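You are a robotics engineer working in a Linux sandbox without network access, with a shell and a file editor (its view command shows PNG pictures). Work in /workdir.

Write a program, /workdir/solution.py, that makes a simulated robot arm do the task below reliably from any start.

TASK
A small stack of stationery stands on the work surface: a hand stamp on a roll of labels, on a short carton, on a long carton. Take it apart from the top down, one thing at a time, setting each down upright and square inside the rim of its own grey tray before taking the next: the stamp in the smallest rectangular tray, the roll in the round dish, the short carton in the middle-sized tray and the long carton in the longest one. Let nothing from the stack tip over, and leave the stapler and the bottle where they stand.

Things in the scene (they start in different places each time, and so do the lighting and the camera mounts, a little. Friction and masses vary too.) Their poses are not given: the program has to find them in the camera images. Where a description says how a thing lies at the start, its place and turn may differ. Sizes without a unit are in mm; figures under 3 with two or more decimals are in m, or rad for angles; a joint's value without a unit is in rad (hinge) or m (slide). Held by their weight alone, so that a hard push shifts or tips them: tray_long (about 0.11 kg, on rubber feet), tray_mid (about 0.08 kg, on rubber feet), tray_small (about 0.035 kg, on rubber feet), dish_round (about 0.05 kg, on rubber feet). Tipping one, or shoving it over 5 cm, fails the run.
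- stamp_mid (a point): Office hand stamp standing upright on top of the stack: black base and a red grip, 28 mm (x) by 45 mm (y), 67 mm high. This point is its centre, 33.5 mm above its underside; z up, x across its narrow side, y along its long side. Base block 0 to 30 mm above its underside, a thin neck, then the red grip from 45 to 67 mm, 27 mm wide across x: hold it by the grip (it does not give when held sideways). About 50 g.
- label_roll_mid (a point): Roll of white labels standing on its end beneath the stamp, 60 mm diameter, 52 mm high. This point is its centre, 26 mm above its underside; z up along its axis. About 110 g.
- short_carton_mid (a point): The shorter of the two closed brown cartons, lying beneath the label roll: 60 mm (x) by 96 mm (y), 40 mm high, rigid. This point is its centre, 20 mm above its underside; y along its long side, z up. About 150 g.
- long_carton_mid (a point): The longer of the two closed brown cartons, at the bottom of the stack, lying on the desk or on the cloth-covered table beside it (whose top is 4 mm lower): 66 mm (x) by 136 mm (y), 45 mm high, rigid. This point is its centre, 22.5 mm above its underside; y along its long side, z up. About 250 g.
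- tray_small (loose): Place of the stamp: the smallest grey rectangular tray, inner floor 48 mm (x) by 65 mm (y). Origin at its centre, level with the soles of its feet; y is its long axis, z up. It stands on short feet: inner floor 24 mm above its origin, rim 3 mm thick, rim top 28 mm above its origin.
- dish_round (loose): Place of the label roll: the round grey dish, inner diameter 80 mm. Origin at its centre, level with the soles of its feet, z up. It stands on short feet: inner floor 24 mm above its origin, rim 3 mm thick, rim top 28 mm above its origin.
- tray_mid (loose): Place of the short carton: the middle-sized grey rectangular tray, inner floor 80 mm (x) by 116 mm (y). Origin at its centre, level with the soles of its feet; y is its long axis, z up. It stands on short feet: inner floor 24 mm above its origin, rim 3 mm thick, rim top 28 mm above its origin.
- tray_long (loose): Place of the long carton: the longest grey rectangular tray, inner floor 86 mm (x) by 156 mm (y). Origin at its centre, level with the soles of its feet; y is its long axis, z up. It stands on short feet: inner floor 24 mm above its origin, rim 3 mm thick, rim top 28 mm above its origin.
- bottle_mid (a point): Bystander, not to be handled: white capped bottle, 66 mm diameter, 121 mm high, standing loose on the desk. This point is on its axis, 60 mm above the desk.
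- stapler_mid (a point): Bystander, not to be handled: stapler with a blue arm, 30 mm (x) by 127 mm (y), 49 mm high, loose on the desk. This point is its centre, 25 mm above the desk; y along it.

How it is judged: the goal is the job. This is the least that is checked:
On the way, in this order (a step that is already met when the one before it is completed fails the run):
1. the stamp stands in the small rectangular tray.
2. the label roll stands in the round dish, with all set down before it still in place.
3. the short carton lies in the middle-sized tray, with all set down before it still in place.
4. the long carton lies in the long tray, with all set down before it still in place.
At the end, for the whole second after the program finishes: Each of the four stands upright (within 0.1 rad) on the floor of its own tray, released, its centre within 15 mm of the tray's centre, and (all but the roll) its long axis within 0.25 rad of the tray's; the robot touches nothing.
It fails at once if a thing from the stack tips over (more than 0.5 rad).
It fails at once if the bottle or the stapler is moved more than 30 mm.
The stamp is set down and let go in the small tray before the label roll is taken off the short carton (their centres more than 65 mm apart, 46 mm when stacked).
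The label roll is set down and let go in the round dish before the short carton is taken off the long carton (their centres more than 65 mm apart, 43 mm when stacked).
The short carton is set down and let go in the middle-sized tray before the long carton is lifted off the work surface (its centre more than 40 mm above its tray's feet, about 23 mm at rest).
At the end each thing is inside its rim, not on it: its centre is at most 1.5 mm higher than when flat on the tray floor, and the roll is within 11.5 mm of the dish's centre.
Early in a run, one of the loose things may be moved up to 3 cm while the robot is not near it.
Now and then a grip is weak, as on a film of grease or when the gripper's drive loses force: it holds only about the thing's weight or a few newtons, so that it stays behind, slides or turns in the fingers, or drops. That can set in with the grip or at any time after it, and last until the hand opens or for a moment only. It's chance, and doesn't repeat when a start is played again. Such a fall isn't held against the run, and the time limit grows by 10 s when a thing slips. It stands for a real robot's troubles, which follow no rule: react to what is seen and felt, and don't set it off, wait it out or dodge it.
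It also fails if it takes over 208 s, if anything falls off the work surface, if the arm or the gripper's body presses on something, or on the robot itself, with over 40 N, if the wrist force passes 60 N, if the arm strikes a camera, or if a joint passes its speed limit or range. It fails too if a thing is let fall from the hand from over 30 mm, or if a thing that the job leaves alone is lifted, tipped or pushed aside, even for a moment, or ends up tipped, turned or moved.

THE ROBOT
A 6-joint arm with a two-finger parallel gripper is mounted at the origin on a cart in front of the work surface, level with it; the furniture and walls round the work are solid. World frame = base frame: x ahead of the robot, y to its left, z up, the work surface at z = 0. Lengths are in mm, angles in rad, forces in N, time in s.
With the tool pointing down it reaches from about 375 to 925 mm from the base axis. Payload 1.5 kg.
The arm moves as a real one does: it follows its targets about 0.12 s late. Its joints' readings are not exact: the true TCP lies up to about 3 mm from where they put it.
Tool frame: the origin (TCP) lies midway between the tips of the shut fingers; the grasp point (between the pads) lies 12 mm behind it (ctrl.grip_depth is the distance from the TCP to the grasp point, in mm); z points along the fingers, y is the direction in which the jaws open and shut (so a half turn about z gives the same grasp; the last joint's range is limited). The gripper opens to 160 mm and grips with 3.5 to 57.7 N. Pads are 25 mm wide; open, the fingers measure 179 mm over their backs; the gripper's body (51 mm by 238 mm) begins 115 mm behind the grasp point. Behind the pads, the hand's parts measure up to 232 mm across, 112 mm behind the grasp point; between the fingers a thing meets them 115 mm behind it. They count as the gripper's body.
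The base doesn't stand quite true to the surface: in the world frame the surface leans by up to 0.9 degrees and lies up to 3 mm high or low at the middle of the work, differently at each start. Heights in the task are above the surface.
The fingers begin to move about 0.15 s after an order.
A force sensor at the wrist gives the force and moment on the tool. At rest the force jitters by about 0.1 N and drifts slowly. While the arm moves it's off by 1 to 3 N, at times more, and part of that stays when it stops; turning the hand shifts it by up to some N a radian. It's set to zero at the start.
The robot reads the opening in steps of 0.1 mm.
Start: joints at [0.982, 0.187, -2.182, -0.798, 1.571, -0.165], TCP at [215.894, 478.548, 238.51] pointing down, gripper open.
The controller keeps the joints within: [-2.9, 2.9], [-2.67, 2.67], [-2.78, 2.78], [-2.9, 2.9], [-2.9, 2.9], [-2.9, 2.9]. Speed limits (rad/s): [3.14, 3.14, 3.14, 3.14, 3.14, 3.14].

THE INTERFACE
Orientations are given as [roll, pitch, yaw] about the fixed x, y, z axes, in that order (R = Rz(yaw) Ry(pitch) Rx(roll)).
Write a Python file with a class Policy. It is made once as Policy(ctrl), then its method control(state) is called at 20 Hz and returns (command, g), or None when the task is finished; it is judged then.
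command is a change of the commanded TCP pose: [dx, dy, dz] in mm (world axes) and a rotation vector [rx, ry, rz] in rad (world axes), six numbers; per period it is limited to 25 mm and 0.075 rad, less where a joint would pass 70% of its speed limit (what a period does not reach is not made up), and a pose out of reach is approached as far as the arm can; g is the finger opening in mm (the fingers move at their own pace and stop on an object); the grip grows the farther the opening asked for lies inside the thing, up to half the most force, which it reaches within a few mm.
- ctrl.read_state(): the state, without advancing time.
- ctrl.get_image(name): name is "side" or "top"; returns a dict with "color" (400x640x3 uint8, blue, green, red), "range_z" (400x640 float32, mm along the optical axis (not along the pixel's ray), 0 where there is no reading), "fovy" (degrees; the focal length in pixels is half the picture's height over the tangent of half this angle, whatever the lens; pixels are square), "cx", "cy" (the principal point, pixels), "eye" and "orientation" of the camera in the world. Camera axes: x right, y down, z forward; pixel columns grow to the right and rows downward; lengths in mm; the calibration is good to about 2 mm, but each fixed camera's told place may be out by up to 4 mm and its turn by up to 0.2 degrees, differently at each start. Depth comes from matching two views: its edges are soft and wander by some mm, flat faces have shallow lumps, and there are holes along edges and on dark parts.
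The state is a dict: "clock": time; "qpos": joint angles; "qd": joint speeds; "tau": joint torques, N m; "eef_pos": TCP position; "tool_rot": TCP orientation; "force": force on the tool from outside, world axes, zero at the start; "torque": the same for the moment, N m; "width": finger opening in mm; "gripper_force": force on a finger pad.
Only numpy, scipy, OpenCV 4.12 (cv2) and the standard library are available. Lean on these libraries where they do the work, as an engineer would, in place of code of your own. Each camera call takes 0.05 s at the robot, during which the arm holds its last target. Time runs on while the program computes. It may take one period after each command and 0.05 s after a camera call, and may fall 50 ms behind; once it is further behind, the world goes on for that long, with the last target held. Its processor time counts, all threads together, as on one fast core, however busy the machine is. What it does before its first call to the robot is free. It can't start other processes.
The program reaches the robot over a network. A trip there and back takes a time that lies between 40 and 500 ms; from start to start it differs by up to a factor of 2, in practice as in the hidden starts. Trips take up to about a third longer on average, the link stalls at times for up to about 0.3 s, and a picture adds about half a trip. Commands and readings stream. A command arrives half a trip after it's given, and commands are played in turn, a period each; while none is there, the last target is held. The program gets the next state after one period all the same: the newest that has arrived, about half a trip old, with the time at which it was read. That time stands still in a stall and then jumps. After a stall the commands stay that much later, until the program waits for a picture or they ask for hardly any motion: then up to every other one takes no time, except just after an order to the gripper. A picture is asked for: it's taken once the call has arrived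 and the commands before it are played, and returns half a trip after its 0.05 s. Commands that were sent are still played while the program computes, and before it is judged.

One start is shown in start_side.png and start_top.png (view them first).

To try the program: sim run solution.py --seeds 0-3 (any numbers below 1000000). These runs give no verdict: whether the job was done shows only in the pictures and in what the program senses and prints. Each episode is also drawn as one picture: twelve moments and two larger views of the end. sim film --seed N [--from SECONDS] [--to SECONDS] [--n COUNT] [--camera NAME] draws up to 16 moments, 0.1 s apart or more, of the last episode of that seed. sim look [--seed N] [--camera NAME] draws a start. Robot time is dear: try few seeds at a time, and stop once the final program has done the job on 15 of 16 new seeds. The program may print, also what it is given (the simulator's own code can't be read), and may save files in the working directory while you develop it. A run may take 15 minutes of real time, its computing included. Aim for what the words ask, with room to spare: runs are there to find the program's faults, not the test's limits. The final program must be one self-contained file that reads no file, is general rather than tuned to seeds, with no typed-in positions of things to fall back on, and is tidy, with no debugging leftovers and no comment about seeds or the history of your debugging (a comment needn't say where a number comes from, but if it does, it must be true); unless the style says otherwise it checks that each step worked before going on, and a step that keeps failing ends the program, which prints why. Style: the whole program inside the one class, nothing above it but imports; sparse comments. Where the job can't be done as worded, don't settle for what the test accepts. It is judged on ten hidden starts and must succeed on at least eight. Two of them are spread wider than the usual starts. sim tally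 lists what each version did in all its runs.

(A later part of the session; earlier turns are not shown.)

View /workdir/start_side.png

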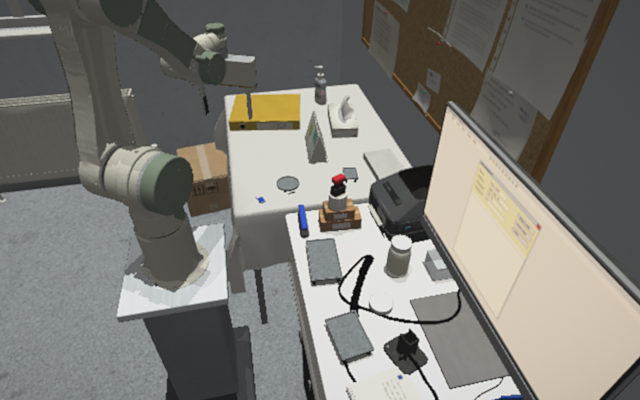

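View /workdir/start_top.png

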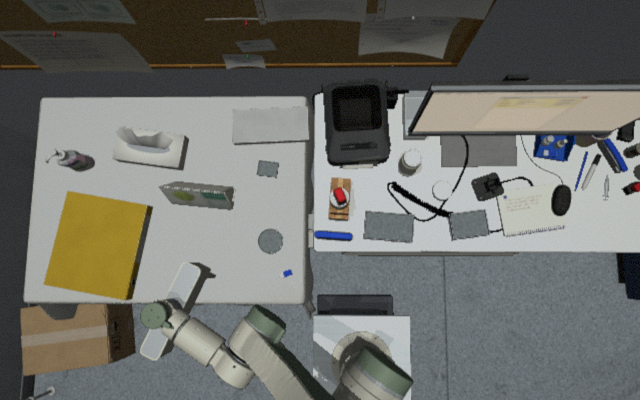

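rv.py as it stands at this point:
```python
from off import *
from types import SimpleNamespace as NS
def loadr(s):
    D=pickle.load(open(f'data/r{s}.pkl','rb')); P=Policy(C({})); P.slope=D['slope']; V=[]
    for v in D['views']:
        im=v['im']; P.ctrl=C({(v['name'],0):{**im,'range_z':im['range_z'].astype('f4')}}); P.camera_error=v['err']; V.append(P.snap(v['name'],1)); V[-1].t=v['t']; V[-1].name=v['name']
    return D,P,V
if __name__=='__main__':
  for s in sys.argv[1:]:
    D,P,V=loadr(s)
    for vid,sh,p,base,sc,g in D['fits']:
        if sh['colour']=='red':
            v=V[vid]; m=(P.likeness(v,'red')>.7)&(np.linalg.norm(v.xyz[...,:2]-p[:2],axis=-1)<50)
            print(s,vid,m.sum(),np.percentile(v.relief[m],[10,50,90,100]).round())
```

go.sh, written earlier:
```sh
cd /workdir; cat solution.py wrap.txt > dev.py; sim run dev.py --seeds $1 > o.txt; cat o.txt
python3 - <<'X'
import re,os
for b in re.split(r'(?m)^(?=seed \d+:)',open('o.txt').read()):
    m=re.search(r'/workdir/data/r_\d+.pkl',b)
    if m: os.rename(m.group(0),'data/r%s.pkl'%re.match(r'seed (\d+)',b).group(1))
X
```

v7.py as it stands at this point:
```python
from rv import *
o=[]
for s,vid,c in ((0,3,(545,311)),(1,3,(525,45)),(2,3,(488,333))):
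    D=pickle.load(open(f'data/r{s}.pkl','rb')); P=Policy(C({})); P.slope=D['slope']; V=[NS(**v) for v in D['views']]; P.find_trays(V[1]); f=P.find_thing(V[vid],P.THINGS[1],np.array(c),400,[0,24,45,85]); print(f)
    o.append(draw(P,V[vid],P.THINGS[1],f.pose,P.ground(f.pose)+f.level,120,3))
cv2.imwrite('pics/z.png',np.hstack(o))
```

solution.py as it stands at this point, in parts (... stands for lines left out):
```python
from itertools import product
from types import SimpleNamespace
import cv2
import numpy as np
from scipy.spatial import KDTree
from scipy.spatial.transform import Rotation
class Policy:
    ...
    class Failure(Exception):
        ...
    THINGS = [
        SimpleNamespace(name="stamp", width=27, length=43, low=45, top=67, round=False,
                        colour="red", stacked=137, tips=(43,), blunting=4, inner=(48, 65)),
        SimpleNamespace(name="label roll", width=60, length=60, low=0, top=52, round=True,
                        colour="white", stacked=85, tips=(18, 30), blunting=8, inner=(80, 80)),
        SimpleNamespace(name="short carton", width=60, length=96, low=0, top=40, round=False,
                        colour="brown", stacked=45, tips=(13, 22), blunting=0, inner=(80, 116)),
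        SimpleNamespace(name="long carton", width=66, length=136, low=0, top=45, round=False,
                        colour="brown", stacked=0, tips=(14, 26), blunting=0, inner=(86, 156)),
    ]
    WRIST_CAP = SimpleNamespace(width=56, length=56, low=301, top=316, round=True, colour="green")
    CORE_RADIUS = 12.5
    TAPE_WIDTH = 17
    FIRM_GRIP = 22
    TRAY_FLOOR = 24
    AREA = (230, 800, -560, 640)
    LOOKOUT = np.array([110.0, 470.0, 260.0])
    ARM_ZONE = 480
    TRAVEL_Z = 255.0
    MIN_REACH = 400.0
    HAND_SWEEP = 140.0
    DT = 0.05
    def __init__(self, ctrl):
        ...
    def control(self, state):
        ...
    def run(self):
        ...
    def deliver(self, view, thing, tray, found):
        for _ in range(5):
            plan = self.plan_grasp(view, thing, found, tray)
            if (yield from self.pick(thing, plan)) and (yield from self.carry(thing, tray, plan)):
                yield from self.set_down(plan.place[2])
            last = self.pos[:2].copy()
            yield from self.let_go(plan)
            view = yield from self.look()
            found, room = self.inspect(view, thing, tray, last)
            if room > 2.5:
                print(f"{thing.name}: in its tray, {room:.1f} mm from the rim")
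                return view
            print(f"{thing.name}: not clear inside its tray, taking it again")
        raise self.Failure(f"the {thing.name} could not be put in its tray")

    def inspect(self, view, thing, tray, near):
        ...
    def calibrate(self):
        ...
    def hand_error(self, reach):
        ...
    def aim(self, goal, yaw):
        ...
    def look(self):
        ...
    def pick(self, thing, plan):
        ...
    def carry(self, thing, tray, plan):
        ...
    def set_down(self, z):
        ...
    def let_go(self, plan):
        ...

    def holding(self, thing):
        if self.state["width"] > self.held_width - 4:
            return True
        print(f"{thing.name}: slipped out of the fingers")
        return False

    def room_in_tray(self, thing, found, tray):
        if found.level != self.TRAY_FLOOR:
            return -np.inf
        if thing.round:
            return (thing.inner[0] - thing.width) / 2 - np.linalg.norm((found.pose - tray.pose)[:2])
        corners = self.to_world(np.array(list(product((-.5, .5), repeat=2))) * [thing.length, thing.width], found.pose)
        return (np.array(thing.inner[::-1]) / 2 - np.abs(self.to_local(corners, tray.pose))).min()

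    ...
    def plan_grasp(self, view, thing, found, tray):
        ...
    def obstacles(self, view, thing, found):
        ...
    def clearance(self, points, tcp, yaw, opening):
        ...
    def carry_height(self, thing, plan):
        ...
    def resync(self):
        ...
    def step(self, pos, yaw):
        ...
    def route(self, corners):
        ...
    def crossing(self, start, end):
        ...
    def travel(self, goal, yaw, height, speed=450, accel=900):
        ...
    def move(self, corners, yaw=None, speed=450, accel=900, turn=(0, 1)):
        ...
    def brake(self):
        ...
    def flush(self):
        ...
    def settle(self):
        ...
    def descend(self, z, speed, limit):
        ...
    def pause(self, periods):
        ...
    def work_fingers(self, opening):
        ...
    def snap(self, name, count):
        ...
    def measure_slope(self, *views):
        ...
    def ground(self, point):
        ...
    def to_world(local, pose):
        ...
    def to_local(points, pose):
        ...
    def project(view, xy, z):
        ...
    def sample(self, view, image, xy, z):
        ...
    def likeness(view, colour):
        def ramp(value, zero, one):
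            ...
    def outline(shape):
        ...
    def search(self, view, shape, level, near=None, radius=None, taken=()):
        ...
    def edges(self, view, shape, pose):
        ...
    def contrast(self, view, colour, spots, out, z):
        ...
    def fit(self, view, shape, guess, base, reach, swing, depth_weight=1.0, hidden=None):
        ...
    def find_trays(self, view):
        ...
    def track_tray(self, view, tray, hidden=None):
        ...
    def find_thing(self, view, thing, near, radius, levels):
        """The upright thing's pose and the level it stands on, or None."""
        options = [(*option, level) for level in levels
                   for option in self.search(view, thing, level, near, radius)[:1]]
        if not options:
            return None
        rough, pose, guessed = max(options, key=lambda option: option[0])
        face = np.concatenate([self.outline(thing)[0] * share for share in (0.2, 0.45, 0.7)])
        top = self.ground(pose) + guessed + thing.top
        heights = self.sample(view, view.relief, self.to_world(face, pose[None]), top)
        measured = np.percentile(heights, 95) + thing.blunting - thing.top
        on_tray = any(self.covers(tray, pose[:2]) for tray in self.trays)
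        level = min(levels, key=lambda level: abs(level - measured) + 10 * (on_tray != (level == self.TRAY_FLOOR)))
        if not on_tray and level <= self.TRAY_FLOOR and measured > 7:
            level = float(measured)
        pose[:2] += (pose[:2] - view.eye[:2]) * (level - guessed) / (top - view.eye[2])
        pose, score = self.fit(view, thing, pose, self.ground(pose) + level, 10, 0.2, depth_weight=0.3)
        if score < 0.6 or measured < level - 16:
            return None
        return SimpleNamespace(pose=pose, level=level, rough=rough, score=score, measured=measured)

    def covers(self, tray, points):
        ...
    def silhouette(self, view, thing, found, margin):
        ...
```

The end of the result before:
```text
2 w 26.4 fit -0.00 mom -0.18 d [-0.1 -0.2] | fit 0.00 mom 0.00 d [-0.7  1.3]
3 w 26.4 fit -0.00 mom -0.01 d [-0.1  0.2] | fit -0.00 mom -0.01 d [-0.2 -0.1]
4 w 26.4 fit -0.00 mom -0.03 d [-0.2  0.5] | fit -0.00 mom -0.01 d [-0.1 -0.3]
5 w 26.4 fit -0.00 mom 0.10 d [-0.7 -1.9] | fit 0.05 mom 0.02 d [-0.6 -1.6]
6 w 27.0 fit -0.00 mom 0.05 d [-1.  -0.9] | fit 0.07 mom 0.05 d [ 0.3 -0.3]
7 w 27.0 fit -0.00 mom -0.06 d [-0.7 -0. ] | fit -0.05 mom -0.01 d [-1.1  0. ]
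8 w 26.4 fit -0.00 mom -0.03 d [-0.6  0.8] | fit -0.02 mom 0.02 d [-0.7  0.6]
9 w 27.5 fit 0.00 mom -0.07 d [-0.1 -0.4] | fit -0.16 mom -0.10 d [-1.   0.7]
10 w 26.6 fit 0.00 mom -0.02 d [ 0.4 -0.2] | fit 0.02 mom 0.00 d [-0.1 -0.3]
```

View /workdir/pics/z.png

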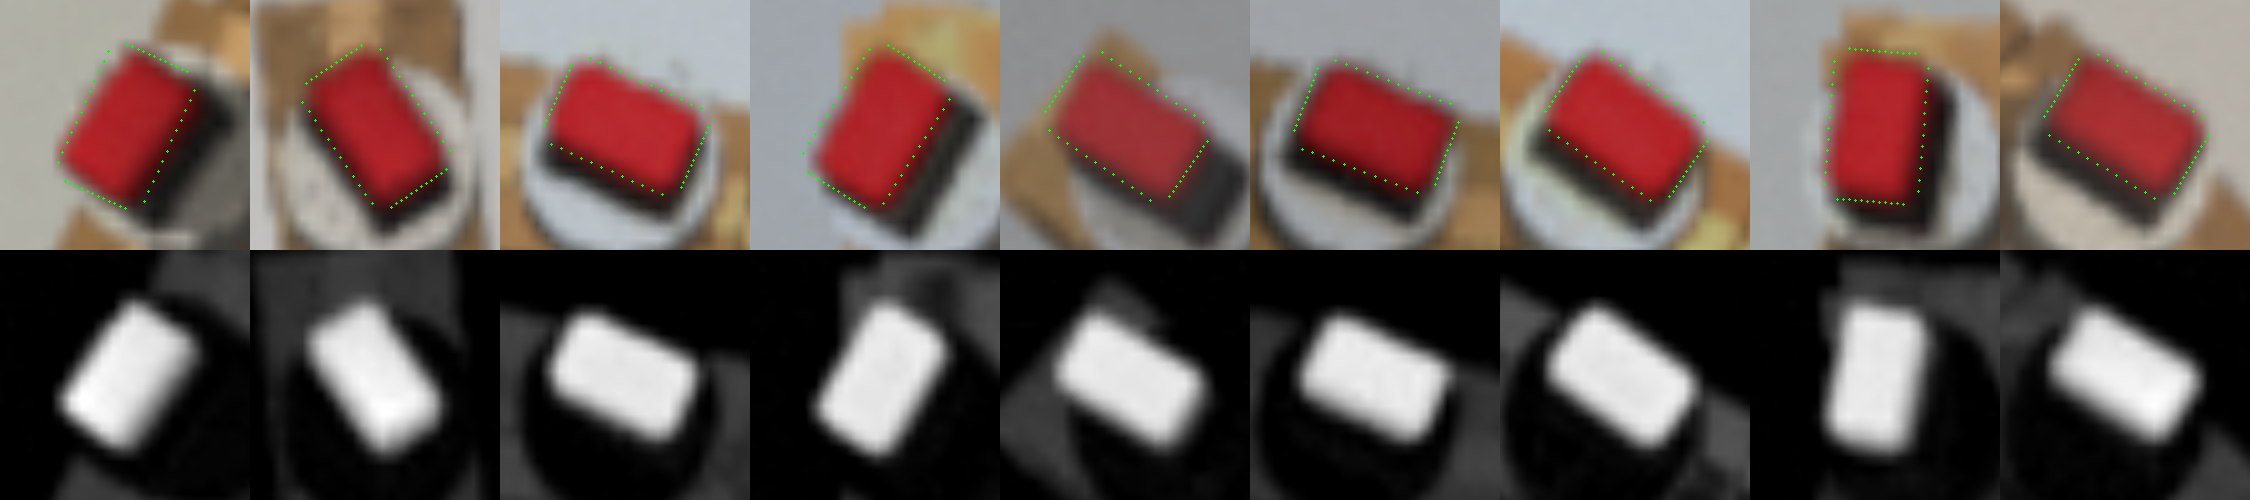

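```bash
cd /workdir; python3 - <<'E'
t=open('solution.py').read()
def rep(a,b):
    global t
    assert t.count(a)==1,a
    t=t.replace(a,b)
rep('''        return SimpleNamespace(pose=pose, level=level, rough=rough, score=score, measured=measured)
''','''        if thing.colour == "red":
            pose = self.red_patch(view, pose[:2], self.ground(pose) + level + thing.top)
        return SimpleNamespace(pose=pose, level=level)

    def red_patch(self, view, centre, z):
        """Pose of the stamp's grip from its moments: it has too few pixels for its edges to give the heading."""
        grid = np.moveaxis(np.mgrid[-36:36.1:0.5, -36:36.1:0.5], 0, -1) + centre
        redness = self.sample(view, view.colour / view.white, grid, z) @ [0, -1, 1]
        weights = np.clip((redness / np.percentile(redness, 93) - 0.45) / 0.35, 0, 1).ravel()
        points = grid.reshape(-1, 2)
        spread = np.cov(points.T, aweights=weights)
        heading = np.arctan2(2 * spread[0, 1], spread[0, 0] - spread[1, 1]) / 2
        return np.r_[np.average(points, axis=0, weights=weights), heading]
''')
rep("rough, pose, guessed = max","_, pose, guessed = max")
rep('''        corners = self.to_world(np.array(list(product((-.5''','''        if abs(np.sin(found.pose[2] - tray.pose[2])) > 0.13:
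            return 0.0
        corners = self.to_world(np.array(list(product((-.5''')
rep('''    def room_in_tray(self, thing, found, tray):
''','''    def room_in_tray(self, thing, found, tray):
        """Least distance to the rim; none for a thing that stands askew."""
''')
rep("not clear inside its tray, taking","not square and clear inside its tray, taking")
rep("            return 0.0\n        corners = self.to_world(np.array(list(product((-.5, .5), repeat=2))) * [thing.length, thing.width], found.pose)\n        return (np.array(thing.inner[::-1]) / 2 - np.abs(self.to_local(corners, tray.pose))).min()\n",
"            return min(room, 0.0)\n        return room\n")
rep('''        if abs(np.sin(found.pose[2] - tray''','''        corners = np.array(list(product((-0.5, 0.5), repeat=2))) * [thing.length, thing.width]
        corners = self.to_local(self.to_world(corners, found.pose), tray.pose)
        room = (np.array(thing.inner[::-1]) / 2 - np.abs(corners)).min()
        if abs(np.sin(found.pose[2] - tray''')
open('solution.py','w').write(t)
t=open('wrap.txt').read()
rep(",f.level,round(float(f.rough),2),round(float(f.score),2),round(float(f.measured)))",",f.level,round(float(s.D['fits'][-1][4]),2))")
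open('wrap.txt','w').write(t)
E
bash go.sh 100-103 | grep -v -e ' hand ' -e workdir
```

```bash
cd /workdir; cat solution.py
```

```text
seed 100: ran (118.07 s, 2.08 s of it while the program computed)
  peaks (forces smoothed over 0.04 s; joint_speed as a share of its limit): {'wrist_N': 10.49, 'joint_speed': 0.56}
  printed:
       3.0 cal [-0.6 -5.4  0. ] 0.4
       6.1   find stamp ([556.78, 39.24, -1.41], 137, 0.81)
       6.1   plan room 72 span 27 tip 43 yaws 1.73 1.48 [510. 290.  63.]
      27.7   down dz -2.0 w 26.4 gf 28.8 peak 5.4 end 5.3
      32.4   find stamp ([510.47, 287.63, 1.49], 24, 0.86)
      32.4   offset [-1.8 -1.1] turn 0.01
    stamp: in its tray, 9.0 mm from the rim
      32.4   find label roll ([555.61, 39.24, 0.0], 85, 0.84)
      32.4   plan room 30 span 60 tip 18 yaws 1.57 1.57 [405. 263.  39.]
      54.8   down dz -6.2 w 59.6 gf 28.8 peak 9.8 end 9.8
      59.5   find label roll ([405.41, 262.4, 0.0], 24, 0.92)
      59.5   offset [ 0.4 -0.6] turn 0.00
    label roll: in its tray, 9.3 mm from the rim
      59.5   find short carton ([558.45, 31.24, 1.91], 45, 0.75)
      59.5   plan room 31 span 96 tip 13 yaws 0.34 0.16 [ 434. -372.   38.]
      82.2   down dz -2.5 w 95.8 gf 28.8 peak 4.7 end 2.6
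      88.1   find short carton ([434.32, -372.13, 1.73], 24, 0.8)
      88.1   offset [-0.6  0.3] turn 0.00
    short carton: in its tray, 9.4 mm from the rim
      88.1   find long carton ([555.61, 39.74, 1.96], 0, 0.82)
      88.1   plan room 25 span 136 tip 14 yaws 0.39 -0.18 [ 438. -118.   38.]
     109.9   down dz -0.6 w 135.8 gf 28.8 peak 6.3 end 5.8
     115.2   find long carton ([439.62, -118.75, 1.41], 24, 0.79)
     115.2   offset [-0.  -1.1] turn 0.01
    long carton: in its tray, 7.8 mm from the rim
    All four things are in their trays.
seed 101: ran (114.4 s, 2.42 s of it while the program computed)
  peaks (forces smoothed over 0.04 s; joint_speed as a share of its limit): {'wrist_N': 8.65, 'joint_speed': 0.59}
  printed:
       2.8 cal [1.  0.5 0. ] 0.55
       5.8   find stamp ([574.83, -56.98, -0.88], 137, 1.0)
       5.8   plan room 62 span 27 tip 43 yaws 2.26 1.66 [ 443. -110.   65.]
      25.5   down dz 0.9 w 26.4 gf 28.8 peak 7.0 end 6.8
      30.8   find stamp ([443.29, -112.08, -1.46], 24, 1.14)
      30.8   offset [-2.1 -0.1] turn 0.03
    stamp: in its tray, 8.6 mm from the rim
      30.8   find label roll ([576.0, -58.65, 0.0], 85, 0.88)
      30.8   plan room 22 span 60 tip 18 yaws 1.57 1.57 [608. 302.  39.]
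      53.6   down dz -6.3 w 59.6 gf 28.8 peak 5.7 end 5.5
      58.5   find label roll ([606.7, 300.35, 0.0], 24, 0.92)
      58.5   offset [-0.8 -1.2] turn 0.00
    label roll: in its tray, 8.6 mm from the rim
      58.5   find short carton ([578.17, -58.65, 1.78], 45, 0.87)
      58.5   plan room 29 span 96 tip 13 yaws 0.21 -0.06 [396. 383.  29.]
      80.3   down dz -0.9 w 95.9 gf 28.8 peak 4.7 end 3.2
      84.5   find short carton ([398.7, 381.41, 1.47], 24, 0.86)
      84.5   offset [-1.5 -2.3] turn -0.04
    short carton: in its tray, 5.7 mm from the rim
      84.5   find long carton ([578.0, -63.15, 1.66], 0, 0.92)
      84.5   plan room 14 span 136 tip 26 yaws 0.09 0.03 [ 446. -334.   51.]
     106.0   down dz -1.3 w 135.8 gf 28.8 peak 7.6 end 5.2
     111.6   find long carton ([446.31, -333.37, 1.6], 24, 0.89)
     111.6   offset [ 0.1 -0.3] turn -0.00
    long carton: in its tray, 9.5 mm from the rim
    All four things are in their trays.
seed 102: ran (121.19 s, 2.09 s of it while the program computed)
  peaks (forces smoothed over 0.04 s; joint_speed as a share of its limit): {'wrist_N': 12.67, 'joint_speed': 0.58}
  printed:
       3.1 cal [4.3 1.6 0. ] 0.49
       6.3   find stamp ([522.98, 17.33, 1.31], 137, 0.91)
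       6.3   plan room 50 span 27 tip 43 yaws 1.31 1.53 [ 482. -276.   63.]
      29.0   down dz -0.3 w 26.4 gf 28.9 peak 3.7 end 2.7
      34.8   find stamp ([481.84, -273.36, 1.54], 24, 0.88)
      34.8   offset [3.1 0.8] turn 0.02
    stamp: in its tray, 7.7 mm from the rim
      34.8   find label roll ([523.48, 15.66, 0.0], 85, 0.88)
      34.8   plan room 33 span 60 tip 18 yaws 1.57 1.57 [305. 326.  40.]
      57.9   down dz -4.9 w 59.6 gf 28.8 peak 8.9 end 8.9
      62.3   find label roll ([306.44, 324.59, 0.0], 24, 0.94)
      62.3   offset [ 1.4 -1.9] turn 0.00
    label roll: in its tray, 7.6 mm from the rim
      62.3   find short carton ([526.81, 22.0, 1.42], 45, 0.81)
      62.3   plan room 19 span 60 tip 22 yaws 1.42 1.58 [ 545. -140.   43.]
      83.4   down dz -1.2 w 59.9 gf 28.7 peak 4.1 end 0.9
      89.0   find short carton ([544.09, -140.67, 1.6], 24, 0.84)
      89.0   offset [-0.2  0.9] turn 0.02
    short carton: in its tray, 8.1 mm from the rim
      89.0   find long carton ([527.14, 29.5, 1.42], 0, 0.83)
      89.0   plan room 25 span 136 tip 14 yaws -0.15 -0.08 [591. 306.  38.]
     112.9   down dz -3.9 w 135.8 gf 28.8 peak 2.7 end 0.0
     117.9   find long carton ([592.4, 308.48, 1.48], 24, 0.85)
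     117.9   offset [ 2.1 -1.2] turn -0.01
    long carton: in its tray, 7.7 mm from the rim
    All four things are in their trays.
seed 103: ran (120.17 s, 2.4 s of it while the program computed)
  peaks (forces smoothed over 0.04 s; joint_speed as a share of its limit): {'wrist_N': 15.76, 'joint_speed': 0.55}
  printed:
       3.2 cal [0.  5.9 0. ] 0.57
       6.5   find stamp ([526.3, 306.44, 1.33], 137, 1.0)
       6.5   plan room 49 span 27 tip 43 yaws 1.33 1.67 [ 416. -180.   64.]
      28.2   down dz 4.1 w 26.4 gf 28.8 peak 5.2 end 5.1
      33.6   find stamp ([414.77, -176.12, -1.46], 24, 1.11)
      33.6   offset [4.4 0.3] turn 0.01
    stamp: in its tray, 6.4 mm from the rim
      33.6   find label roll ([528.47, 306.44, 0.0], 85, 0.88)
      33.6   plan room 44 span 60 tip 18 yaws 1.57 1.57 [ 446. -320.   39.]
      57.2   down dz -0.7 w 59.6 gf 28.8 peak 4.6 end 3.0
      63.1   find label roll ([445.86, -316.6, 0.0], 24, 0.92)
      63.1   offset [-0.6  3.9] turn 0.00
    label roll: in its tray, 6.0 mm from the rim
      63.1   find short carton ([527.8, 302.27, 1.85], 45, 0.84)
      63.1   plan room 29 span 96 tip 13 yaws 0.27 0.06 [566.  20.  35.]
      84.7   down dz 3.6 w 95.8 gf 28.8 peak 3.6 end 3.2
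      89.9   find short carton ([567.43, 20.82, 1.65], 24, 0.9)
      89.9   offset [ 0.8 -1. ] turn 0.02
    short carton: in its tray, 8.2 mm from the rim
      89.9   find long carton ([532.3, 299.27, 1.89], 0, 0.85)
      89.9   plan room 23 span 66 tip 14 yaws -1.25 -1.43 [307. 344.  35.]
     112.4   down dz 0.6 w 65.8 gf 28.8 peak 3.0 end -0.2
     116.8   find long carton ([308.72, 345.92, 1.71], 24, 0.89)
     116.8   offset [ 1.7 -2. ] turn -0.01
    long carton: in its tray, 7.5 mm from the rim
    All four things are in their trays.
4 run
```

```text
from itertools import product
from types import SimpleNamespace

import cv2
import numpy as np
from scipy.spatial import KDTree
from scipy.spatial.transform import Rotation


class Policy:
    """Unstacks four things into their trays. Lengths in mm; a pose is (x, y, heading of the long axis)."""

    class Failure(Exception):
        pass

    # width, length: the outline seen from above; low, top: its heights above the underside.
    # stacked: height of the underside in the stack; tips: fingertip heights to choose from.
    # blunting: how much too low the depth camera reads its top; inner: its tray's floor.
    THINGS = [
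        SimpleNamespace(name="stamp", width=27, length=43, low=45, top=67, round=False,
                        colour="red", stacked=137, tips=(43,), blunting=4, inner=(48, 65)),
        SimpleNamespace(name="label roll", width=60, length=60, low=0, top=52, round=True,
                        colour="white", stacked=85, tips=(18, 30), blunting=8, inner=(80, 80)),
        SimpleNamespace(name="short carton", width=60, length=96, low=0, top=40, round=False,
                        colour="brown", stacked=45, tips=(13, 22), blunting=0, inner=(80, 116)),
        SimpleNamespace(name="long carton", width=66, length=136, low=0, top=45, round=False,
                        colour="brown", stacked=0, tips=(14, 26), blunting=0, inner=(86, 156)),
    ]
    WRIST_CAP = SimpleNamespace(width=56, length=56, low=301, top=316, round=True, colour="green")
    CORE_RADIUS = 12.5
    TAPE_WIDTH = 17
    FIRM_GRIP = 22
    TRAY_FLOOR = 24
    AREA = (230, 800, -560, 640)
    LOOKOUT = np.array([110.0, 470.0, 260.0])
    ARM_ZONE = 480
    TRAVEL_Z = 255.0
    MIN_REACH = 400.0
    HAND_SWEEP = 140.0
    DT = 0.05

    def __init__(self, ctrl):
        cv2.setNumThreads(1)
        self.ctrl = ctrl
        self.state = None
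        self.job = self.run()
        self.opening = 160.0
        self.held_width = None
        self.pos = self.velocity = self.walls = None
        self.yaw = 0.0
        self.tilt = np.zeros(3)
        self.camera_error = np.zeros(3)
        self.slope = np.zeros(2)
        self.trays = [SimpleNamespace(name="tray of the " + t.name, width=t.inner[0] + 6, length=t.inner[1] + 6,
                                      low=21, top=28, round=t.round, colour="grey", pose=None)
                      for t in self.THINGS]

    def control(self, state):
        self.state = state
        try:
            return next(self.job), self.opening
        except StopIteration:
            return None
        except self.Failure as why:
            print("Stopped:", why)
            return None

    # ---- the job ----

    def run(self):
        self.resync()
        yield from self.calibrate()
        view = yield from self.look()
        self.measure_slope(view, self.snap("side", 2))
        self.walls = KDTree(view.xyz[(view.height > 240) & (view.xyz[..., 0] > self.ARM_ZONE), :2])
        self.find_trays(view)
        near = None
        for count, (thing, tray) in enumerate(zip(self.THINGS, self.trays)):
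            found = self.find_thing(view, thing, near, 70, [thing.stacked])
            if found is None:
                raise self.Failure(f"the {thing.name} is not to be seen on the stack")
            near = found.pose[:2]
            self.track_tray(view, tray)
            view = yield from self.deliver(view, thing, tray, found)
            for earlier, its_tray in zip(self.THINGS[:count], self.trays):
                found, room = self.inspect(view, earlier, its_tray, its_tray.pose[:2])
                if room < 0:
                    print(f"{earlier.name}: no longer inside its tray, taking it again")
                    view = yield from self.deliver(view, earlier, its_tray, found)
        print("All four things are in their trays.")

    def deliver(self, view, thing, tray, found):
        for _ in range(5):
            plan = self.plan_grasp(view, thing, found, tray)
            if (yield from self.pick(thing, plan)) and (yield from self.carry(thing, tray, plan)):
                yield from self.set_down(plan.place[2])
            last = self.pos[:2].copy()
            yield from self.let_go(plan)
            view = yield from self.look()
            found, room = self.inspect(view, thing, tray, last)
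            if room > 2.5:
                print(f"{thing.name}: in its tray, {room:.1f} mm from the rim")
                return view
            print(f"{thing.name}: not square and clear inside its tray, taking it again")
        raise self.Failure(f"the {thing.name} could not be put in its tray")

    def inspect(self, view, thing, tray, near):
        """Finds the thing wherever it stands, and its distance inside its tray's rim."""
        levels = sorted({self.TRAY_FLOOR} | {t.stacked for t in self.THINGS if t.stacked <= thing.stacked})
        found = self.find_thing(view, thing, near, 60, levels) or self.find_thing(view, thing, near, 400, levels)
        if found is None:
            raise self.Failure(f"the {thing.name} is nowhere to be seen upright")
        self.track_tray(view, tray, self.silhouette(view, thing, found, 1))
        return found, self.room_in_tray(thing, found, tray)

    def calibrate(self):
        eye = self.ctrl.get_image("top")["eye"]
        spot = np.array([max(eye[0], self.MIN_REACH), eye[1], self.TRAVEL_Z])
        yield from self.travel(spot, self.yaw, self.TRAVEL_Z)
        yield from self.settle()
        self.camera_error = self.hand_error(16)
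        if self.camera_error is None:
            raise self.Failure("the wrist is not where the top camera should see it")

    def hand_error(self, reach):
        """Where the top camera sees the wrist's green cap, less where the joints put it; None if unseen."""
        view = self.snap("top", 1)
        tool = Rotation.from_euler("xyz", self.state["tool_rot"])
        expected = (self.state["eef_pos"] + tool.apply([0, 0, -self.WRIST_CAP.top])) * [1, 1, 0]
        seen, score = self.fit(view, self.WRIST_CAP, expected, self.pos[2], reach, 0, depth_weight=0)
        return seen - expected if score > 0.3 else None

    def aim(self, goal, yaw):
        """Moves over the goal as the top camera sees it, and returns the goal in the arm's own terms."""
        yield from self.settle()
        error = self.hand_error(7)
        if error is not None:
            goal = goal - error
        yield from self.move([np.array([*goal[:2], self.pos[2]])], yaw, speed=40)
        yield from self.pause(4)
        return goal

    def look(self):
        yield from self.travel(self.LOOKOUT, np.clip(self.yaw, -1.0, 2.6), self.TRAVEL_Z)
        yield from self.settle()
        return self.snap("top", 4)

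    def pick(self, thing, plan):
        self.opening = plan.open
        yield from self.travel(plan.pick + [0, 0, thing.top - plan.tip + 15], plan.pick_yaw, self.TRAVEL_Z)
        goal = yield from self.aim(plan.pick, plan.pick_yaw)
        if not (yield from self.descend(goal[2], plan.speed, 5)):
            print(f"{thing.name}: the fingers met something on the way down")
            return False
        yield from self.settle()
        for _ in range(3):
            yield from self.work_fingers(plan.span - 8)
            if abs(self.state["width"] - plan.span) > 5:
                print(f"{thing.name}: gripped {self.state['width']:.1f} mm instead of {plan.span} mm")
                return False
            if self.state["gripper_force"] < self.FIRM_GRIP:
                print(f"{thing.name}: weak grip, gripping again")
                yield from self.work_fingers(plan.span + 12)
                continue
            self.held_width = self.state["width"]
            # Straight up until the fingers would be clear of a thing that stayed behind.
            yield from self.move([goal + [0, 0, thing.top - plan.tip + 8]], speed=80)
            yield from self.settle()
            if not self.holding(thing):
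                return False
            if self.state["gripper_force"] < self.FIRM_GRIP:
                print(f"{thing.name}: the grip weakened, putting it back")
                yield from self.set_down(goal[2])
                return False
            return True
        return False

    def carry(self, thing, tray, plan):
        view, before = self.snap("top", 1), tray.pose
        self.track_tray(view, tray, cv2.dilate((view.relief > 50).astype(np.float32), np.ones((9, 9))))
        shift = tray.pose - before
        plan.place[:2] += shift[:2]
        plan.place_yaw += shift[2]
        for command in self.travel(plan.place + [0, 0, 32], plan.place_yaw, self.carry_height(thing, plan), 260, 600):
            yield command
            if not self.holding(thing):
                yield from self.brake()
                return False
        plan.place = yield from self.aim(plan.place, plan.place_yaw)
        return self.holding(thing)

    def set_down(self, z):
        if (yield from self.descend(z + 7, 8, 2.5)) and (yield from self.descend(z - 18, 3, 1.5)):
            print("no contact felt while setting down")

    def let_go(self, plan):
        self.held_width = None
        yield from self.work_fingers(min(max(self.state["width"] + 8, plan.span + 22), 160))
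        yield from self.move([self.pos + [0, 0, 40]], speed=120)

    def holding(self, thing):
        if self.state["width"] > self.held_width - 4:
            return True
        print(f"{thing.name}: slipped out of the fingers")
        return False

    def room_in_tray(self, thing, found, tray):
        """Least distance to the rim; none for a thing that stands askew."""
        if found.level != self.TRAY_FLOOR:
            return -np.inf
        if thing.round:
            return (thing.inner[0] - thing.width) / 2 - np.linalg.norm((found.pose - tray.pose)[:2])
        corners = np.array(list(product((-0.5, 0.5), repeat=2))) * [thing.length, thing.width]
        corners = self.to_local(self.to_world(corners, found.pose), tray.pose)
        room = (np.array(thing.inner[::-1]) / 2 - np.abs(corners)).min()
        if abs(np.sin(found.pose[2] - tray.pose[2])) > 0.13:
            return min(room, 0.0)
        return room

    # ---- planning ----

    def plan_grasp(self, view, thing, found, tray):
        """Picks the grasp that leaves the hand room both at the thing and at its tray."""
        points = self.obstacles(view, thing, found)
        ends = [np.array([*pose[:2], self.ground(pose) + level])
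                for pose, level in ((found.pose, found.level), (tray.pose, self.TRAY_FLOOR))]
        nearby = [points[np.linalg.norm(points[:, :2] - end[:2], axis=1) < 170] for end in ends]
        if thing.round:
            turns = np.arange(-12, 13) * np.pi / 12
            grips = [(thing.width, 0, turns, turns)]
        else:
            turns = np.arange(-2, 3) * np.pi
            grips = [(span, cost, found.pose[2] + side + turns, tray.pose[2] + side + turns)
                     for span, cost, side in ((thing.width, 0, 0), (thing.length, 8, np.pi / 2))]
        plans = []
        for (span, cost, *yaws), (rank, tip) in product(grips, enumerate(thing.tips)):
            opening = min(span + 36, 160)
            choices = [[(yaw, self.clearance(near, end + [0, 0, tip], yaw, gap))
                        for yaw in options if abs(yaw - np.arctan2(end[1], end[0]) + 0.2) < 2.6]
                       for options, end, near, gap in zip(yaws, ends, nearby, (opening, span + 22))]
            for (a, room_a), (b, room_b) in product(*choices):
                room = min(room_a, room_b)
                merit = min(room, 20) - cost - 3 * rank - abs(a - b) - 0.3 * abs(a - self.yaw)
                plans.append(SimpleNamespace(merit=merit, room=room, span=span, open=opening, tip=tip, points=points,
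                                             speed=30 if found.level == thing.stacked else 10,
                                             pick=ends[0] + [0, 0, tip], pick_yaw=a,
                                             place=ends[1] + [0, 0, tip], place_yaw=b))
        return max(plans, key=lambda p: p.merit)

    def obstacles(self, view, thing, found):
        """Points that stand up from the surface, without the arm and without the thing itself."""
        arm = (view.height > 240) & (view.xyz[..., 0] < self.ARM_ZONE)
        keep = (view.height > 12) & (view.xyz[..., 0] > self.AREA[0]) & ~arm
        keep &= self.silhouette(view, thing, found, 5) == 0
        return np.c_[view.xyz[keep, :2], view.height[keep] + self.ground(view.xyz[keep])]

    def clearance(self, points, tcp, yaw, opening):
        across, along = np.abs(self.to_local(points[:, :2], [tcp[0], tcp[1], yaw])).T
        rise = points[:, 2] - tcp[2]
        # Depth rounds off thin tops, so height under the body counts for less.
        body = np.maximum.reduce([across - 26, along - 119, (112 + self.ctrl.grip_depth - rise - 15) / 1.5])
        fingers = np.maximum.reduce([across - 13, along - opening / 2 - 10, 12 - 2 * rise])
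        return min(body.min(initial=99), fingers.min(initial=99) + 8)

    def carry_height(self, thing, plan):
        route = self.route([plan.pick, *self.crossing(plan.pick, plan.place), plan.place])[0][::4]
        points = plan.points[plan.points[:, 2] > 35]
        gap = np.full(len(points), np.inf)
        for spot in route:
            gap = np.minimum(gap, np.linalg.norm(points[:, :2] - spot[:2], axis=1))
        under_thing = points[gap < np.hypot(thing.width, thing.length) / 2 + 25, 2].max(initial=30)
        under_hand = points[(gap < 135) & (points[:, 2] < 260), 2].max(initial=0)
        return min(max(under_thing + 35 + plan.tip, under_hand - 85), self.TRAVEL_Z)

    # ---- motion ----

    def resync(self):
        self.pos = np.array(self.state["eef_pos"], float)
        self.yaw += (self.state["tool_rot"][2] - self.yaw + np.pi) % (2 * np.pi) - np.pi
        down = Rotation.from_euler("xyz", [np.pi, 0, self.yaw])
        self.tilt = (down * Rotation.from_euler("xyz", self.state["tool_rot"]).inv()).as_rotvec()

    def step(self, pos, yaw):
        self.velocity = np.r_[pos - self.pos, yaw - self.yaw]
        lean = np.clip(self.tilt, -0.002, 0.002)
        self.pos, self.yaw, self.tilt = np.array(pos), yaw, self.tilt - lean
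        return np.r_[self.velocity[:3], lean + [0, 0, self.velocity[3]]]

    def route(self, corners):
        """Points every 2 mm along the corners, kept off the base, and the index of each corner."""
        legs = [np.linspace(a, b, int(np.linalg.norm(b - a) / 2) + 2) for a, b in zip(corners, corners[1:])]
        for leg in legs:
            reach = np.linalg.norm(leg[:, :2], axis=1, keepdims=True)
            leg[:, :2] *= np.maximum(1, min(self.MIN_REACH, reach[0, 0], reach[-1, 0]) / reach)
        return np.vstack(legs), np.cumsum([0] + [len(leg) for leg in legs])

    def crossing(self, start, end):
        """Points from start to end, drawn back from tall furniture far enough for the hand to turn."""
        points = np.linspace(start, end, 12)
< truncated lines 300-356 >
...self.settle()
                return False
            # While the link stalls, no more steps are queued.
            fresh, clock = self.state["clock"] != clock, self.state["clock"]
            drop = min(speed * self.DT * fresh, self.pos[2] - z + 1e-6)
            yield self.step(self.pos - [0, 0, drop], self.yaw)
        return True

    def pause(self, periods):
        for _ in range(periods):
            yield np.zeros(6)

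    def work_fingers(self, opening):
        self.opening = opening
        yield np.zeros(6)
        yield from self.flush()
        start = since = self.state["clock"]
        width = self.state["width"]
        while self.state["clock"] - start < 3:
            if abs(self.state["width"] - width) > 0.25:
                since, width = self.state["clock"], self.state["width"]
            if self.state["clock"] - start > 0.45 and self.state["clock"] - since > 0.2:
                break
            yield np.zeros(6)

    # ---- vision ----

    def snap(self, name, count):
        """Averages pictures; adds each pixel's world point and its height above the surface."""
        frames = [self.ctrl.get_image(name) for _ in range(count)]
        first = frames[0]
        ranges = np.array([f["range_z"] for f in frames])
        readings = (ranges > 0).sum(axis=0)
        depth = np.where(readings > 0, ranges.sum(axis=0) / np.maximum(readings, 1), np.nan)
        view = SimpleNamespace(colour=np.mean([f["color"] for f in frames], axis=0, dtype=np.float32),
                               eye=first["eye"] - (self.camera_error if name == "top" else 0),
                               turn=Rotation.from_euler("xyz", first["orientation"]).as_matrix(),
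                               focal=depth.shape[0] / 2 / np.tan(np.radians(first["fovy"]) / 2),
                               centre=np.array([first["cx"], first["cy"]]))
        rows, columns = np.indices(depth.shape)
        rays = np.dstack([(np.dstack([columns, rows]) - view.centre) / view.focal, np.ones(depth.shape)])
        view.xyz = (rays * depth[..., None]) @ view.turn.T + view.eye
        x, y, z = np.moveaxis(view.xyz, -1, 0)
        flat = (x > self.AREA[0]) & (x < self.AREA[1]) & (y > self.AREA[2]) & (y < self.AREA[3]) & (np.abs(z) < 25)
        terms = np.c_[x[flat], y[flat], np.ones(flat.sum())][::3]
        inliers = np.ones(len(terms), bool)
        for tolerance in (12, 8, 6, 6):
            view.plane = np.linalg.lstsq(terms[inliers], z[flat][::3][inliers], rcond=None)[0]
            inliers = np.abs(terms @ view.plane - z[flat][::3]) < tolerance
        view.height = (z - view.plane[0] * x - view.plane[1] * y - view.plane[2]).astype(np.float32)
        view.white = np.median(view.colour[flat][::3][inliers], axis=0)
        known = np.isfinite(view.height).astype(np.float32)
        patched = cv2.blur(np.nan_to_num(view.height), (5, 5)) / np.maximum(cv2.blur(known, (5, 5)), 1e-3)
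        view.relief = np.where(known > 0, view.height, patched)
        return view

    def measure_slope(self, *views):
        self.slope = np.mean([view.plane[:2] for view in views], axis=0)

    def ground(self, point):
        # Depth gives the lean well but not the height, which is taken as midway between desk and cloth.
        middle = np.array([np.mean(self.AREA[:2]), np.mean(self.AREA[2:])])
        return (np.asarray(point)[..., :2] - middle) @ self.slope - 2

    @staticmethod
    def to_world(local, pose):
        x, y, heading = np.moveaxis(np.asarray(pose)[..., None, :], -1, 0)
        c, s = np.cos(heading), np.sin(heading)
        return np.stack([x + c * local[:, 0] - s * local[:, 1], y + s * local[:, 0] + c * local[:, 1]], axis=-1)

    @staticmethod
    def to_local(points, pose):
        c, s = np.cos(pose[2]), np.sin(pose[2])
        return (points - np.asarray(pose[:2])) @ np.array([[c, -s], [s, c]])

    @staticmethod
    def project(view, xy, z):
        seen = xy @ view.turn[:2] + (np.asarray(z)[..., None] * view.turn[2] - view.eye @ view.turn)
        return (seen[..., :2] / seen[..., 2:] * view.focal + view.centre).astype(np.float32)

    def sample(self, view, image, xy, z):
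        return cv2.remap(image, self.project(view, xy, z), None, cv2.INTER_LINEAR)

    @staticmethod
    def likeness(view, colour):
        def ramp(value, zero, one):
            return np.clip((value - zero) / (one - zero), 0, 1)

        blue, green, red = np.moveaxis(view.colour / view.white + 0.02, -1, 0)
        if colour == "red":
            return ramp(red / np.maximum(green, blue), 1.5, 2.5) * ramp(red, 0.15, 0.25)
        if colour == "brown":
            return ramp(red / blue, 1.25, 1.6) * ramp(red / green, 2.2, 1.8)
        neutral = ramp(np.abs(np.log(red / blue)), 0.45, 0.3)
        if colour == "white":
            return neutral * ramp(green, 0.35, 0.6)
        return neutral * ramp(green, 0.18, 0.3) * ramp(green, 1.0, 0.88)

    @staticmethod
    def outline(shape):
        """Points round the shape and their outward normals."""
        if shape.round:
            angles = np.linspace(0, 2 * np.pi, 48, endpoint=False)
            normals = np.c_[np.cos(angles), np.sin(angles)]
            return normals * shape.width / 2, normals
        half = np.array([shape.length, shape.width]) / 2
        points, normals = [], []
        for normal in np.array([[1, 0], [-1, 0], [0, 1], [0, -1]]):
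            along = np.abs(normal[::-1])
            reach = half @ along - 4
            for offset in np.linspace(-reach, reach, int(np.clip(reach / 1.5, 12, 18))):
                points.append(normal * half + along * offset)
                normals.append(normal)
        return np.array(points), np.array(normals, float)

    def search(self, view, shape, level, near=None, radius=None, taken=()):
        """Rough poses, best first, where colour and height fill the shape's outline and no more."""
        cell = 4
        x0, x1, y0, y1 = self.AREA if near is None else np.repeat(near, 2) + np.tile([-1, 1], 2) * (radius + 90)
        grid = np.moveaxis(np.mgrid[x0:x1:cell, y0:y1:cell], 0, -1).astype(float)
        z = self.ground(grid) + level + shape.top
        error = self.sample(view, view.relief, grid, z) - level - shape.top
        if shape.colour == "grey":
            right_height = np.clip((16 - np.abs(error + 4)) / 8, 0, 1)
        else:
            right_height = np.clip(1.3 - np.abs(error + 3 + 2 * shape.blunting) / (22 + 2 * shape.blunting), 0, 1)
        evidence = self.sample(view, self.likeness(view, shape.colour), grid, z) * right_height
        for other in taken:
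            evidence[self.covers(other, grid)] = 0
        size = int(np.hypot(shape.length, shape.width) / 2 / cell) + 4
        patch = np.moveaxis(np.mgrid[-size:size + 1, -size:size + 1], 0, -1) * cell
        headings = [0] if shape.round else np.arange(18) * np.pi / 18
        scores = []
        for heading in headings:
            local = np.abs(self.to_local(patch, (0, 0, heading)))
            outside = (np.linalg.norm(local, axis=-1) - shape.width / 2 if shape.round
                       else (local - [shape.length / 2, shape.width / 2]).max(axis=-1))
            inner, ring = outside < 0, (outside > 2) & (outside < 14)
            kernel = inner / inner.sum() - ring / ring.sum()
            if shape.colour == "white":
                core = np.linalg.norm(patch, axis=-1) < self.CORE_RADIUS
                kernel = (inner & ~core) / (inner & ~core).sum() - core / core.sum() / 2 - ring / ring.sum() / 2
            scores.append(cv2.filter2D(evidence, -1, kernel, borderType=cv2.BORDER_CONSTANT))
        best, heading = np.max(scores, axis=0), np.take(headings, np.argmax(scores, axis=0))
        if near is not None:
            best[np.linalg.norm(grid - near, axis=-1) > radius] = -1
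        peaks = np.argwhere((best == cv2.dilate(best, np.ones((13, 13)))) & (best > 0.25))
        return sorted(((best[i, j], np.r_[grid[i, j], heading[i, j]]) for i, j in peaks), key=lambda p: -p[0])

    def edges(self, view, shape, pose):
        """The shape's edges that the camera can see: points, normals and heights in its own frame."""
        points, normals = self.outline(shape)
        outward = self.to_world(normals, (0, 0, pose[2]))
        facing = ((view.eye[:2] - self.to_world(points, pose)) * outward).sum(axis=1) > 0
        parts = [(points[~facing], normals[~facing], shape.top), (points[facing], normals[facing], shape.low)]
        if shape.colour in ("white", "brown"):
            parts.append((points[facing], normals[facing], shape.top))
        if shape.colour == "white":
            parts.append((normals * self.CORE_RADIUS, -normals, shape.top))
        if shape.colour == "brown":
            sides = normals[:, 0] == 0
            parts.append((points[sides] * [1, self.TAPE_WIDTH / shape.width], normals[sides], shape.top))
        return (np.vstack([part[0] for part in parts]), np.vstack([part[1] for part in parts]),
                np.concatenate([np.full(len(part[0]), part[2]) for part in parts]))

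    def contrast(self, view, colour, spots, out, z):
        image = np.log(view.colour + 20)
        if colour == "red":
            image = image[..., 2:] - image[..., :2]
        inside, outside = (self.sample(view, image, spots + side * out, z) for side in (-2.2, 2.2))
        if colour == "green":
            return np.tanh((inside - outside) @ [-0.35, 1, -0.65] / 0.12)
        step = np.sqrt(np.minimum(np.linalg.norm(inside - outside, axis=-1), 1.2))
        if colour != "brown":
            return step
        # Carton on carton shows only as a faint line, which must count nearly as much as a strong edge.
        before, on, after = (self.sample(view, image[..., 1], spots + side * out, z) for side in (-3, 0, 3))
        return 0.6 * np.tanh((np.abs(before - on) + np.abs(after - on)) / 0.1) + 0.35 * step

    def fit(self, view, shape, guess, base, reach, swing, depth_weight=1.0, hidden=None):
        """The pose near the guess at which the shape lies best on the picture's edges, and its score."""
        points, normals, heights = self.edges(view, shape, guess)
        z = base + heights
        pose, swing = np.array(guess), 0 if shape.round else swing
        for span, turn, count in ((reach, swing, min(int(reach / 1.5), 15) * 2 + 1), (1.5, swing / 4, 7)):
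            shifts = np.linspace(-span, span, count)
            poses = pose + np.array(list(product(shifts, shifts, np.linspace(-turn, turn, 9 if turn else 1))))
            spots, out = self.to_world(points, poses), self.to_world(normals, poses * [0, 0, 1])
            scores = self.contrast(view, shape.colour, spots, out, z)
            if depth_weight:
                inside, outside = (self.sample(view, view.relief, spots + side * out, z) for side in (-7, 7))
                scores += 0.5 * depth_weight * np.clip((inside - outside) / min(shape.top, 40), 0, 1)
            if hidden is not None:
                scores += (0.5 - scores) * self.sample(view, hidden, spots, z)
            scores = scores.mean(axis=1)
            pose = poses[scores.argmax()]
        return pose, scores.max()

    def find_trays(self, view):
        taken = []
        for tray in self.trays[::-1]:
            options = []
            for rough, guess in self.search(view, tray, 0, taken=taken)[:3]:
                pose, score = self.fit(view, tray, guess, self.ground(guess), 9, 0.16)
                options.append((rough + score, pose))
            if not options:
                raise self.Failure(f"the {tray.name} is not to be seen")
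            tray.pose = max(options, key=lambda option: option[0])[1]
            taken.append(tray)

    def track_tray(self, view, tray, hidden=None):
        """Follows a tray that may have been shifted, and may be partly hidden by a thing."""
        base = self.ground(tray.pose)
        same, same_score = self.fit(view, tray, tray.pose, base, 3, 0.04, hidden=hidden)
        if hidden is not None and same_score > 0.78:
            return
        moved, moved_score = self.fit(view, tray, tray.pose, base, 36, 0.2, hidden=hidden)
        if hidden is None:
            tray.pose = moved if moved_score > same_score else same
        elif moved_score > max(same_score + 0.15, 0.8):
            tray.pose = moved

    def find_thing(self, view, thing, near, radius, levels):
        """The upright thing's pose and the level it stands on, or None."""
        options = [(*option, level) for level in levels
                   for option in self.search(view, thing, level, near, radius)[:1]]
        if not options:
            return None
        _, pose, guessed = max(options, key=lambda option: option[0])
        face = np.concatenate([self.outline(thing)[0] * share for share in (0.2, 0.45, 0.7)])
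        top = self.ground(pose) + guessed + thing.top
        heights = self.sample(view, view.relief, self.to_world(face, pose[None]), top)
        measured = np.percentile(heights, 95) + thing.blunting - thing.top
        on_tray = any(self.covers(tray, pose[:2]) for tray in self.trays)
        level = min(levels, key=lambda level: abs(level - measured) + 10 * (on_tray != (level == self.TRAY_FLOOR)))
        if not on_tray and level <= self.TRAY_FLOOR and measured > 7:
            level = float(measured)
        pose[:2] += (pose[:2] - view.eye[:2]) * (level - guessed) / (top - view.eye[2])
        pose, score = self.fit(view, thing, pose, self.ground(pose) + level, 10, 0.2, depth_weight=0.3)
        if score < 0.6 or measured < level - 16:
            return None
        if thing.colour == "red":
            pose = self.red_patch(view, pose[:2], self.ground(pose) + level + thing.top)
        return SimpleNamespace(pose=pose, level=level)

    def red_patch(self, view, centre, z):
        """Pose of the stamp's grip from its moments: it has too few pixels for its edges to give the heading."""
        grid = np.moveaxis(np.mgrid[-36:36.1:0.5, -36:36.1:0.5], 0, -1) + centre
        redness = self.sample(view, view.colour / view.white, grid, z) @ [0, -1, 1]
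        weights = np.clip((redness / np.percentile(redness, 93) - 0.45) / 0.35, 0, 1).ravel()
        points = grid.reshape(-1, 2)
        spread = np.cov(points.T, aweights=weights)
        heading = np.arctan2(2 * spread[0, 1], spread[0, 0] - spread[1, 1]) / 2
        return np.r_[np.average(points, axis=0, weights=weights), heading]

    def covers(self, tray, points):
        return (np.abs(self.to_local(points, tray.pose)) < [tray.length / 2, tray.width / 2]).all(axis=-1)

    def silhouette(self, view, thing, found, margin):
        rim = self.to_world(self.outline(thing)[0], found.pose)
        base = self.ground(found.pose) + found.level
        pixels = np.vstack([self.project(view, rim, base + z) for z in (0, thing.top)])
        mask = cv2.fillConvexPoly(np.zeros(view.height.shape, np.float32),
                                  cv2.convexHull(pixels.round().astype(np.int32)), 1)
        return cv2.dilate(mask, np.ones((2 * margin + 1,) * 2))
```

```bash
cd /workdir; python3 - <<'E'
t=open('solution.py').read()
def rep(a,b):
    global t
    assert t.count(a)==1,a
    t=t.replace(a,b)
rep("FIRM_GRIP = 22","FIRM_GRIP = 25")
rep("self.ground(pose) + level + thing.top)\n        return Simple","self.ground(pose) + level + thing.top - 5)\n        return Simple")
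rep("self.measure_slope(view, self.snap(\"side\", 2))","self.slope = (view.plane + self.snap(\"side\", 2).plane)[:2] / 2")
i=t.index("    def measure_slope"); j=t.index("    def ground"); t=t[:i]+t[j:]
rep("        self.held_width = None\n        yield from self.work","        yield from self.work")
rep("# Depth gives the lean well but not the height, which is taken as midway between desk and cloth.","# Depth gives the lean but not the height, which is taken as midway between desk and cloth.")
open('solution.py','w').write(t)
E
python3 - <<'E'
from rv import *
for s in (9,10):
    D=pickle.load(open(f'data/r{s}.pkl','rb')); print(s,[(f[1]['name'],f[2].round(),round(float(f[4]),2)) for f in D['fits'][-3:] if 'name' in f[1]])
lo={}
for s in (5,6,7,8,100,101,102,103):
    for f in pickle.load(open(f'data/r{s}.pkl','rb'))['fits']:
        if f[1]['colour']!='grey': lo[f[1]['colour']]=min(lo.get(f[1]['colour'],9),float(f[4]))
print(lo)
E
python3 -m pyflakes solution.py 2>&1 | head; awk 'length>120' solution.py; sim run solution.py --seeds 200-207 | tee f1.txt
```

```text
9 [('tray of the label roll', array([ 450., -312.,    0.]), 0.99), ('label roll', array([ 609., -185.,    0.]), 0.51)]
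10 [('tray of the label roll', array([626., 280.,   0.]), 0.94), ('label roll', array([535., 462.,   0.]), 0.4)]
{'green': 0.3480063143825922, 'red': 0.8120996356010437, 'white': 0.8285171389579773, 'brown': 0.7479105591773987}
seed 200: ran (114.54 s, 1.97 s of it while the program computed)
  peaks (forces smoothed over 0.04 s; joint_speed as a share of its limit): {'wrist_N': 7.48, 'joint_speed': 0.47}
  printed:
    stamp: weak grip, gripping again
    stamp: in its tray, 8.5 mm from the rim
    label roll: in its tray, 9.0 mm from the rim
    short carton: in its tray, 8.2 mm from the rim
    long carton: in its tray, 7.6 mm from the rim
    All four things are in their trays.
seed 201: ran (119.38 s, 2.23 s of it while the program computed)
  peaks (forces smoothed over 0.04 s; joint_speed as a share of its limit): {'wrist_N': 12.56, 'joint_speed': 0.51}
  printed:
    stamp: in its tray, 7.5 mm from the rim
    label roll: in its tray, 6.9 mm from the rim
    short carton: in its tray, 7.8 mm from the rim
    long carton: in its tray, 9.5 mm from the rim
    All four things are in their trays.
seed 202: ran (114.76 s, 2.18 s of it while the program computed)
  peaks (forces smoothed over 0.04 s; joint_speed as a share of its limit): {'wrist_N': 10.9, 'joint_speed': 0.61}
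  printed:
    stamp: in its tray, 9.4 mm from the rim
    label roll: in its tray, 5.6 mm from the rim
    short carton: in its tray, 7.9 mm from the rim
    long carton: in its tray, 7.5 mm from the rim
    All four things are in their trays.
seed 203: ran (117.31 s, 1.93 s of it while the program computed)
  peaks (forces smoothed over 0.04 s; joint_speed as a share of its limit): {'wrist_N': 11.81, 'joint_speed': 0.64}
  printed:
    stamp: weak grip, gripping again
    stamp: in its tray, 9.7 mm from the rim
    label roll: in its tray, 8.4 mm from the rim
    short carton: in its tray, 9.3 mm from the rim
    long carton: in its tray, 9.0 mm from the rim
    All four things are in their trays.
seed 204: ran (121.47 s, 1.98 s of it while the program computed)
  peaks (forces smoothed over 0.04 s; joint_speed as a share of its limit): {'wrist_N': 10.29, 'joint_speed': 0.55}
  printed:
    stamp: in its tray, 9.4 mm from the rim
    label roll: in its tray, 8.8 mm from the rim
    short carton: in its tray, 7.6 mm from the rim
    long carton: in its tray, 8.0 mm from the rim
    All four things are in their trays.
seed 205: ran (136.93 s, 1.97 s of it while the program computed)
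  peaks (forces smoothed over 0.04 s; joint_speed as a share of its limit): {'wrist_N': 12.3, 'joint_speed': 0.49}
  printed:
    stamp: slipped out of the fingers
    stamp: not square and clear inside its tray, taking it again
    stamp: in its tray, 9.5 mm from the rim
    label roll: weak grip, gripping again
    label roll: in its tray, 8.9 mm from the rim
    short carton: in its tray, 8.4 mm from the rim
    long carton: in its tray, 7.5 mm from the rim
    All four things are in their trays.
seed 206: ran (122.16 s, 2.12 s of it while the program computed)
  peaks (forces smoothed over 0.04 s; joint_speed as a share of its limit): {'wrist_N': 12.32, 'joint_speed': 0.54}
  printed:
    stamp: in its tray, 8.4 mm from the rim
    label roll: in its tray, 6.1 mm from the rim
    short carton: in its tray, 8.2 mm from the rim
    long carton: in its tray, 7.9 mm from the rim
    All four things are in their trays.
seed 207: ran (114.15 s, 2.08 s of it while the program computed)
  peaks (forces smoothed over 0.04 s; joint_speed as a share of its limit): {'wrist_N': 10.15, 'joint_speed': 0.56}
  printed:
    stamp: in its tray, 8.2 mm from the rim
    label roll: in its tray, 7.2 mm from the rim
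    short carton: in its tray, 4.8 mm from the rim
    long carton: in its tray, 7.5 mm from the rim
    All four things are in their trays.
seed 200 drawn, picture: /workdir/pics/film_54_200.png
seed 201 drawn, picture: /workdir/pics/film_54_201.png
seed 202 drawn, picture: /workdir/pics/film_54_202.png
seed 203 drawn, picture: /workdir/pics/film_54_203.png
seed 204 drawn, picture: /workdir/pics/film_54_204.png
seed 205 drawn, picture: /workdir/pics/film_54_205.png
seed 206 drawn, picture: /workdir/pics/film_54_206.png
seed 207 drawn, picture: /workdir/pics/film_54_207.png
8 run
```

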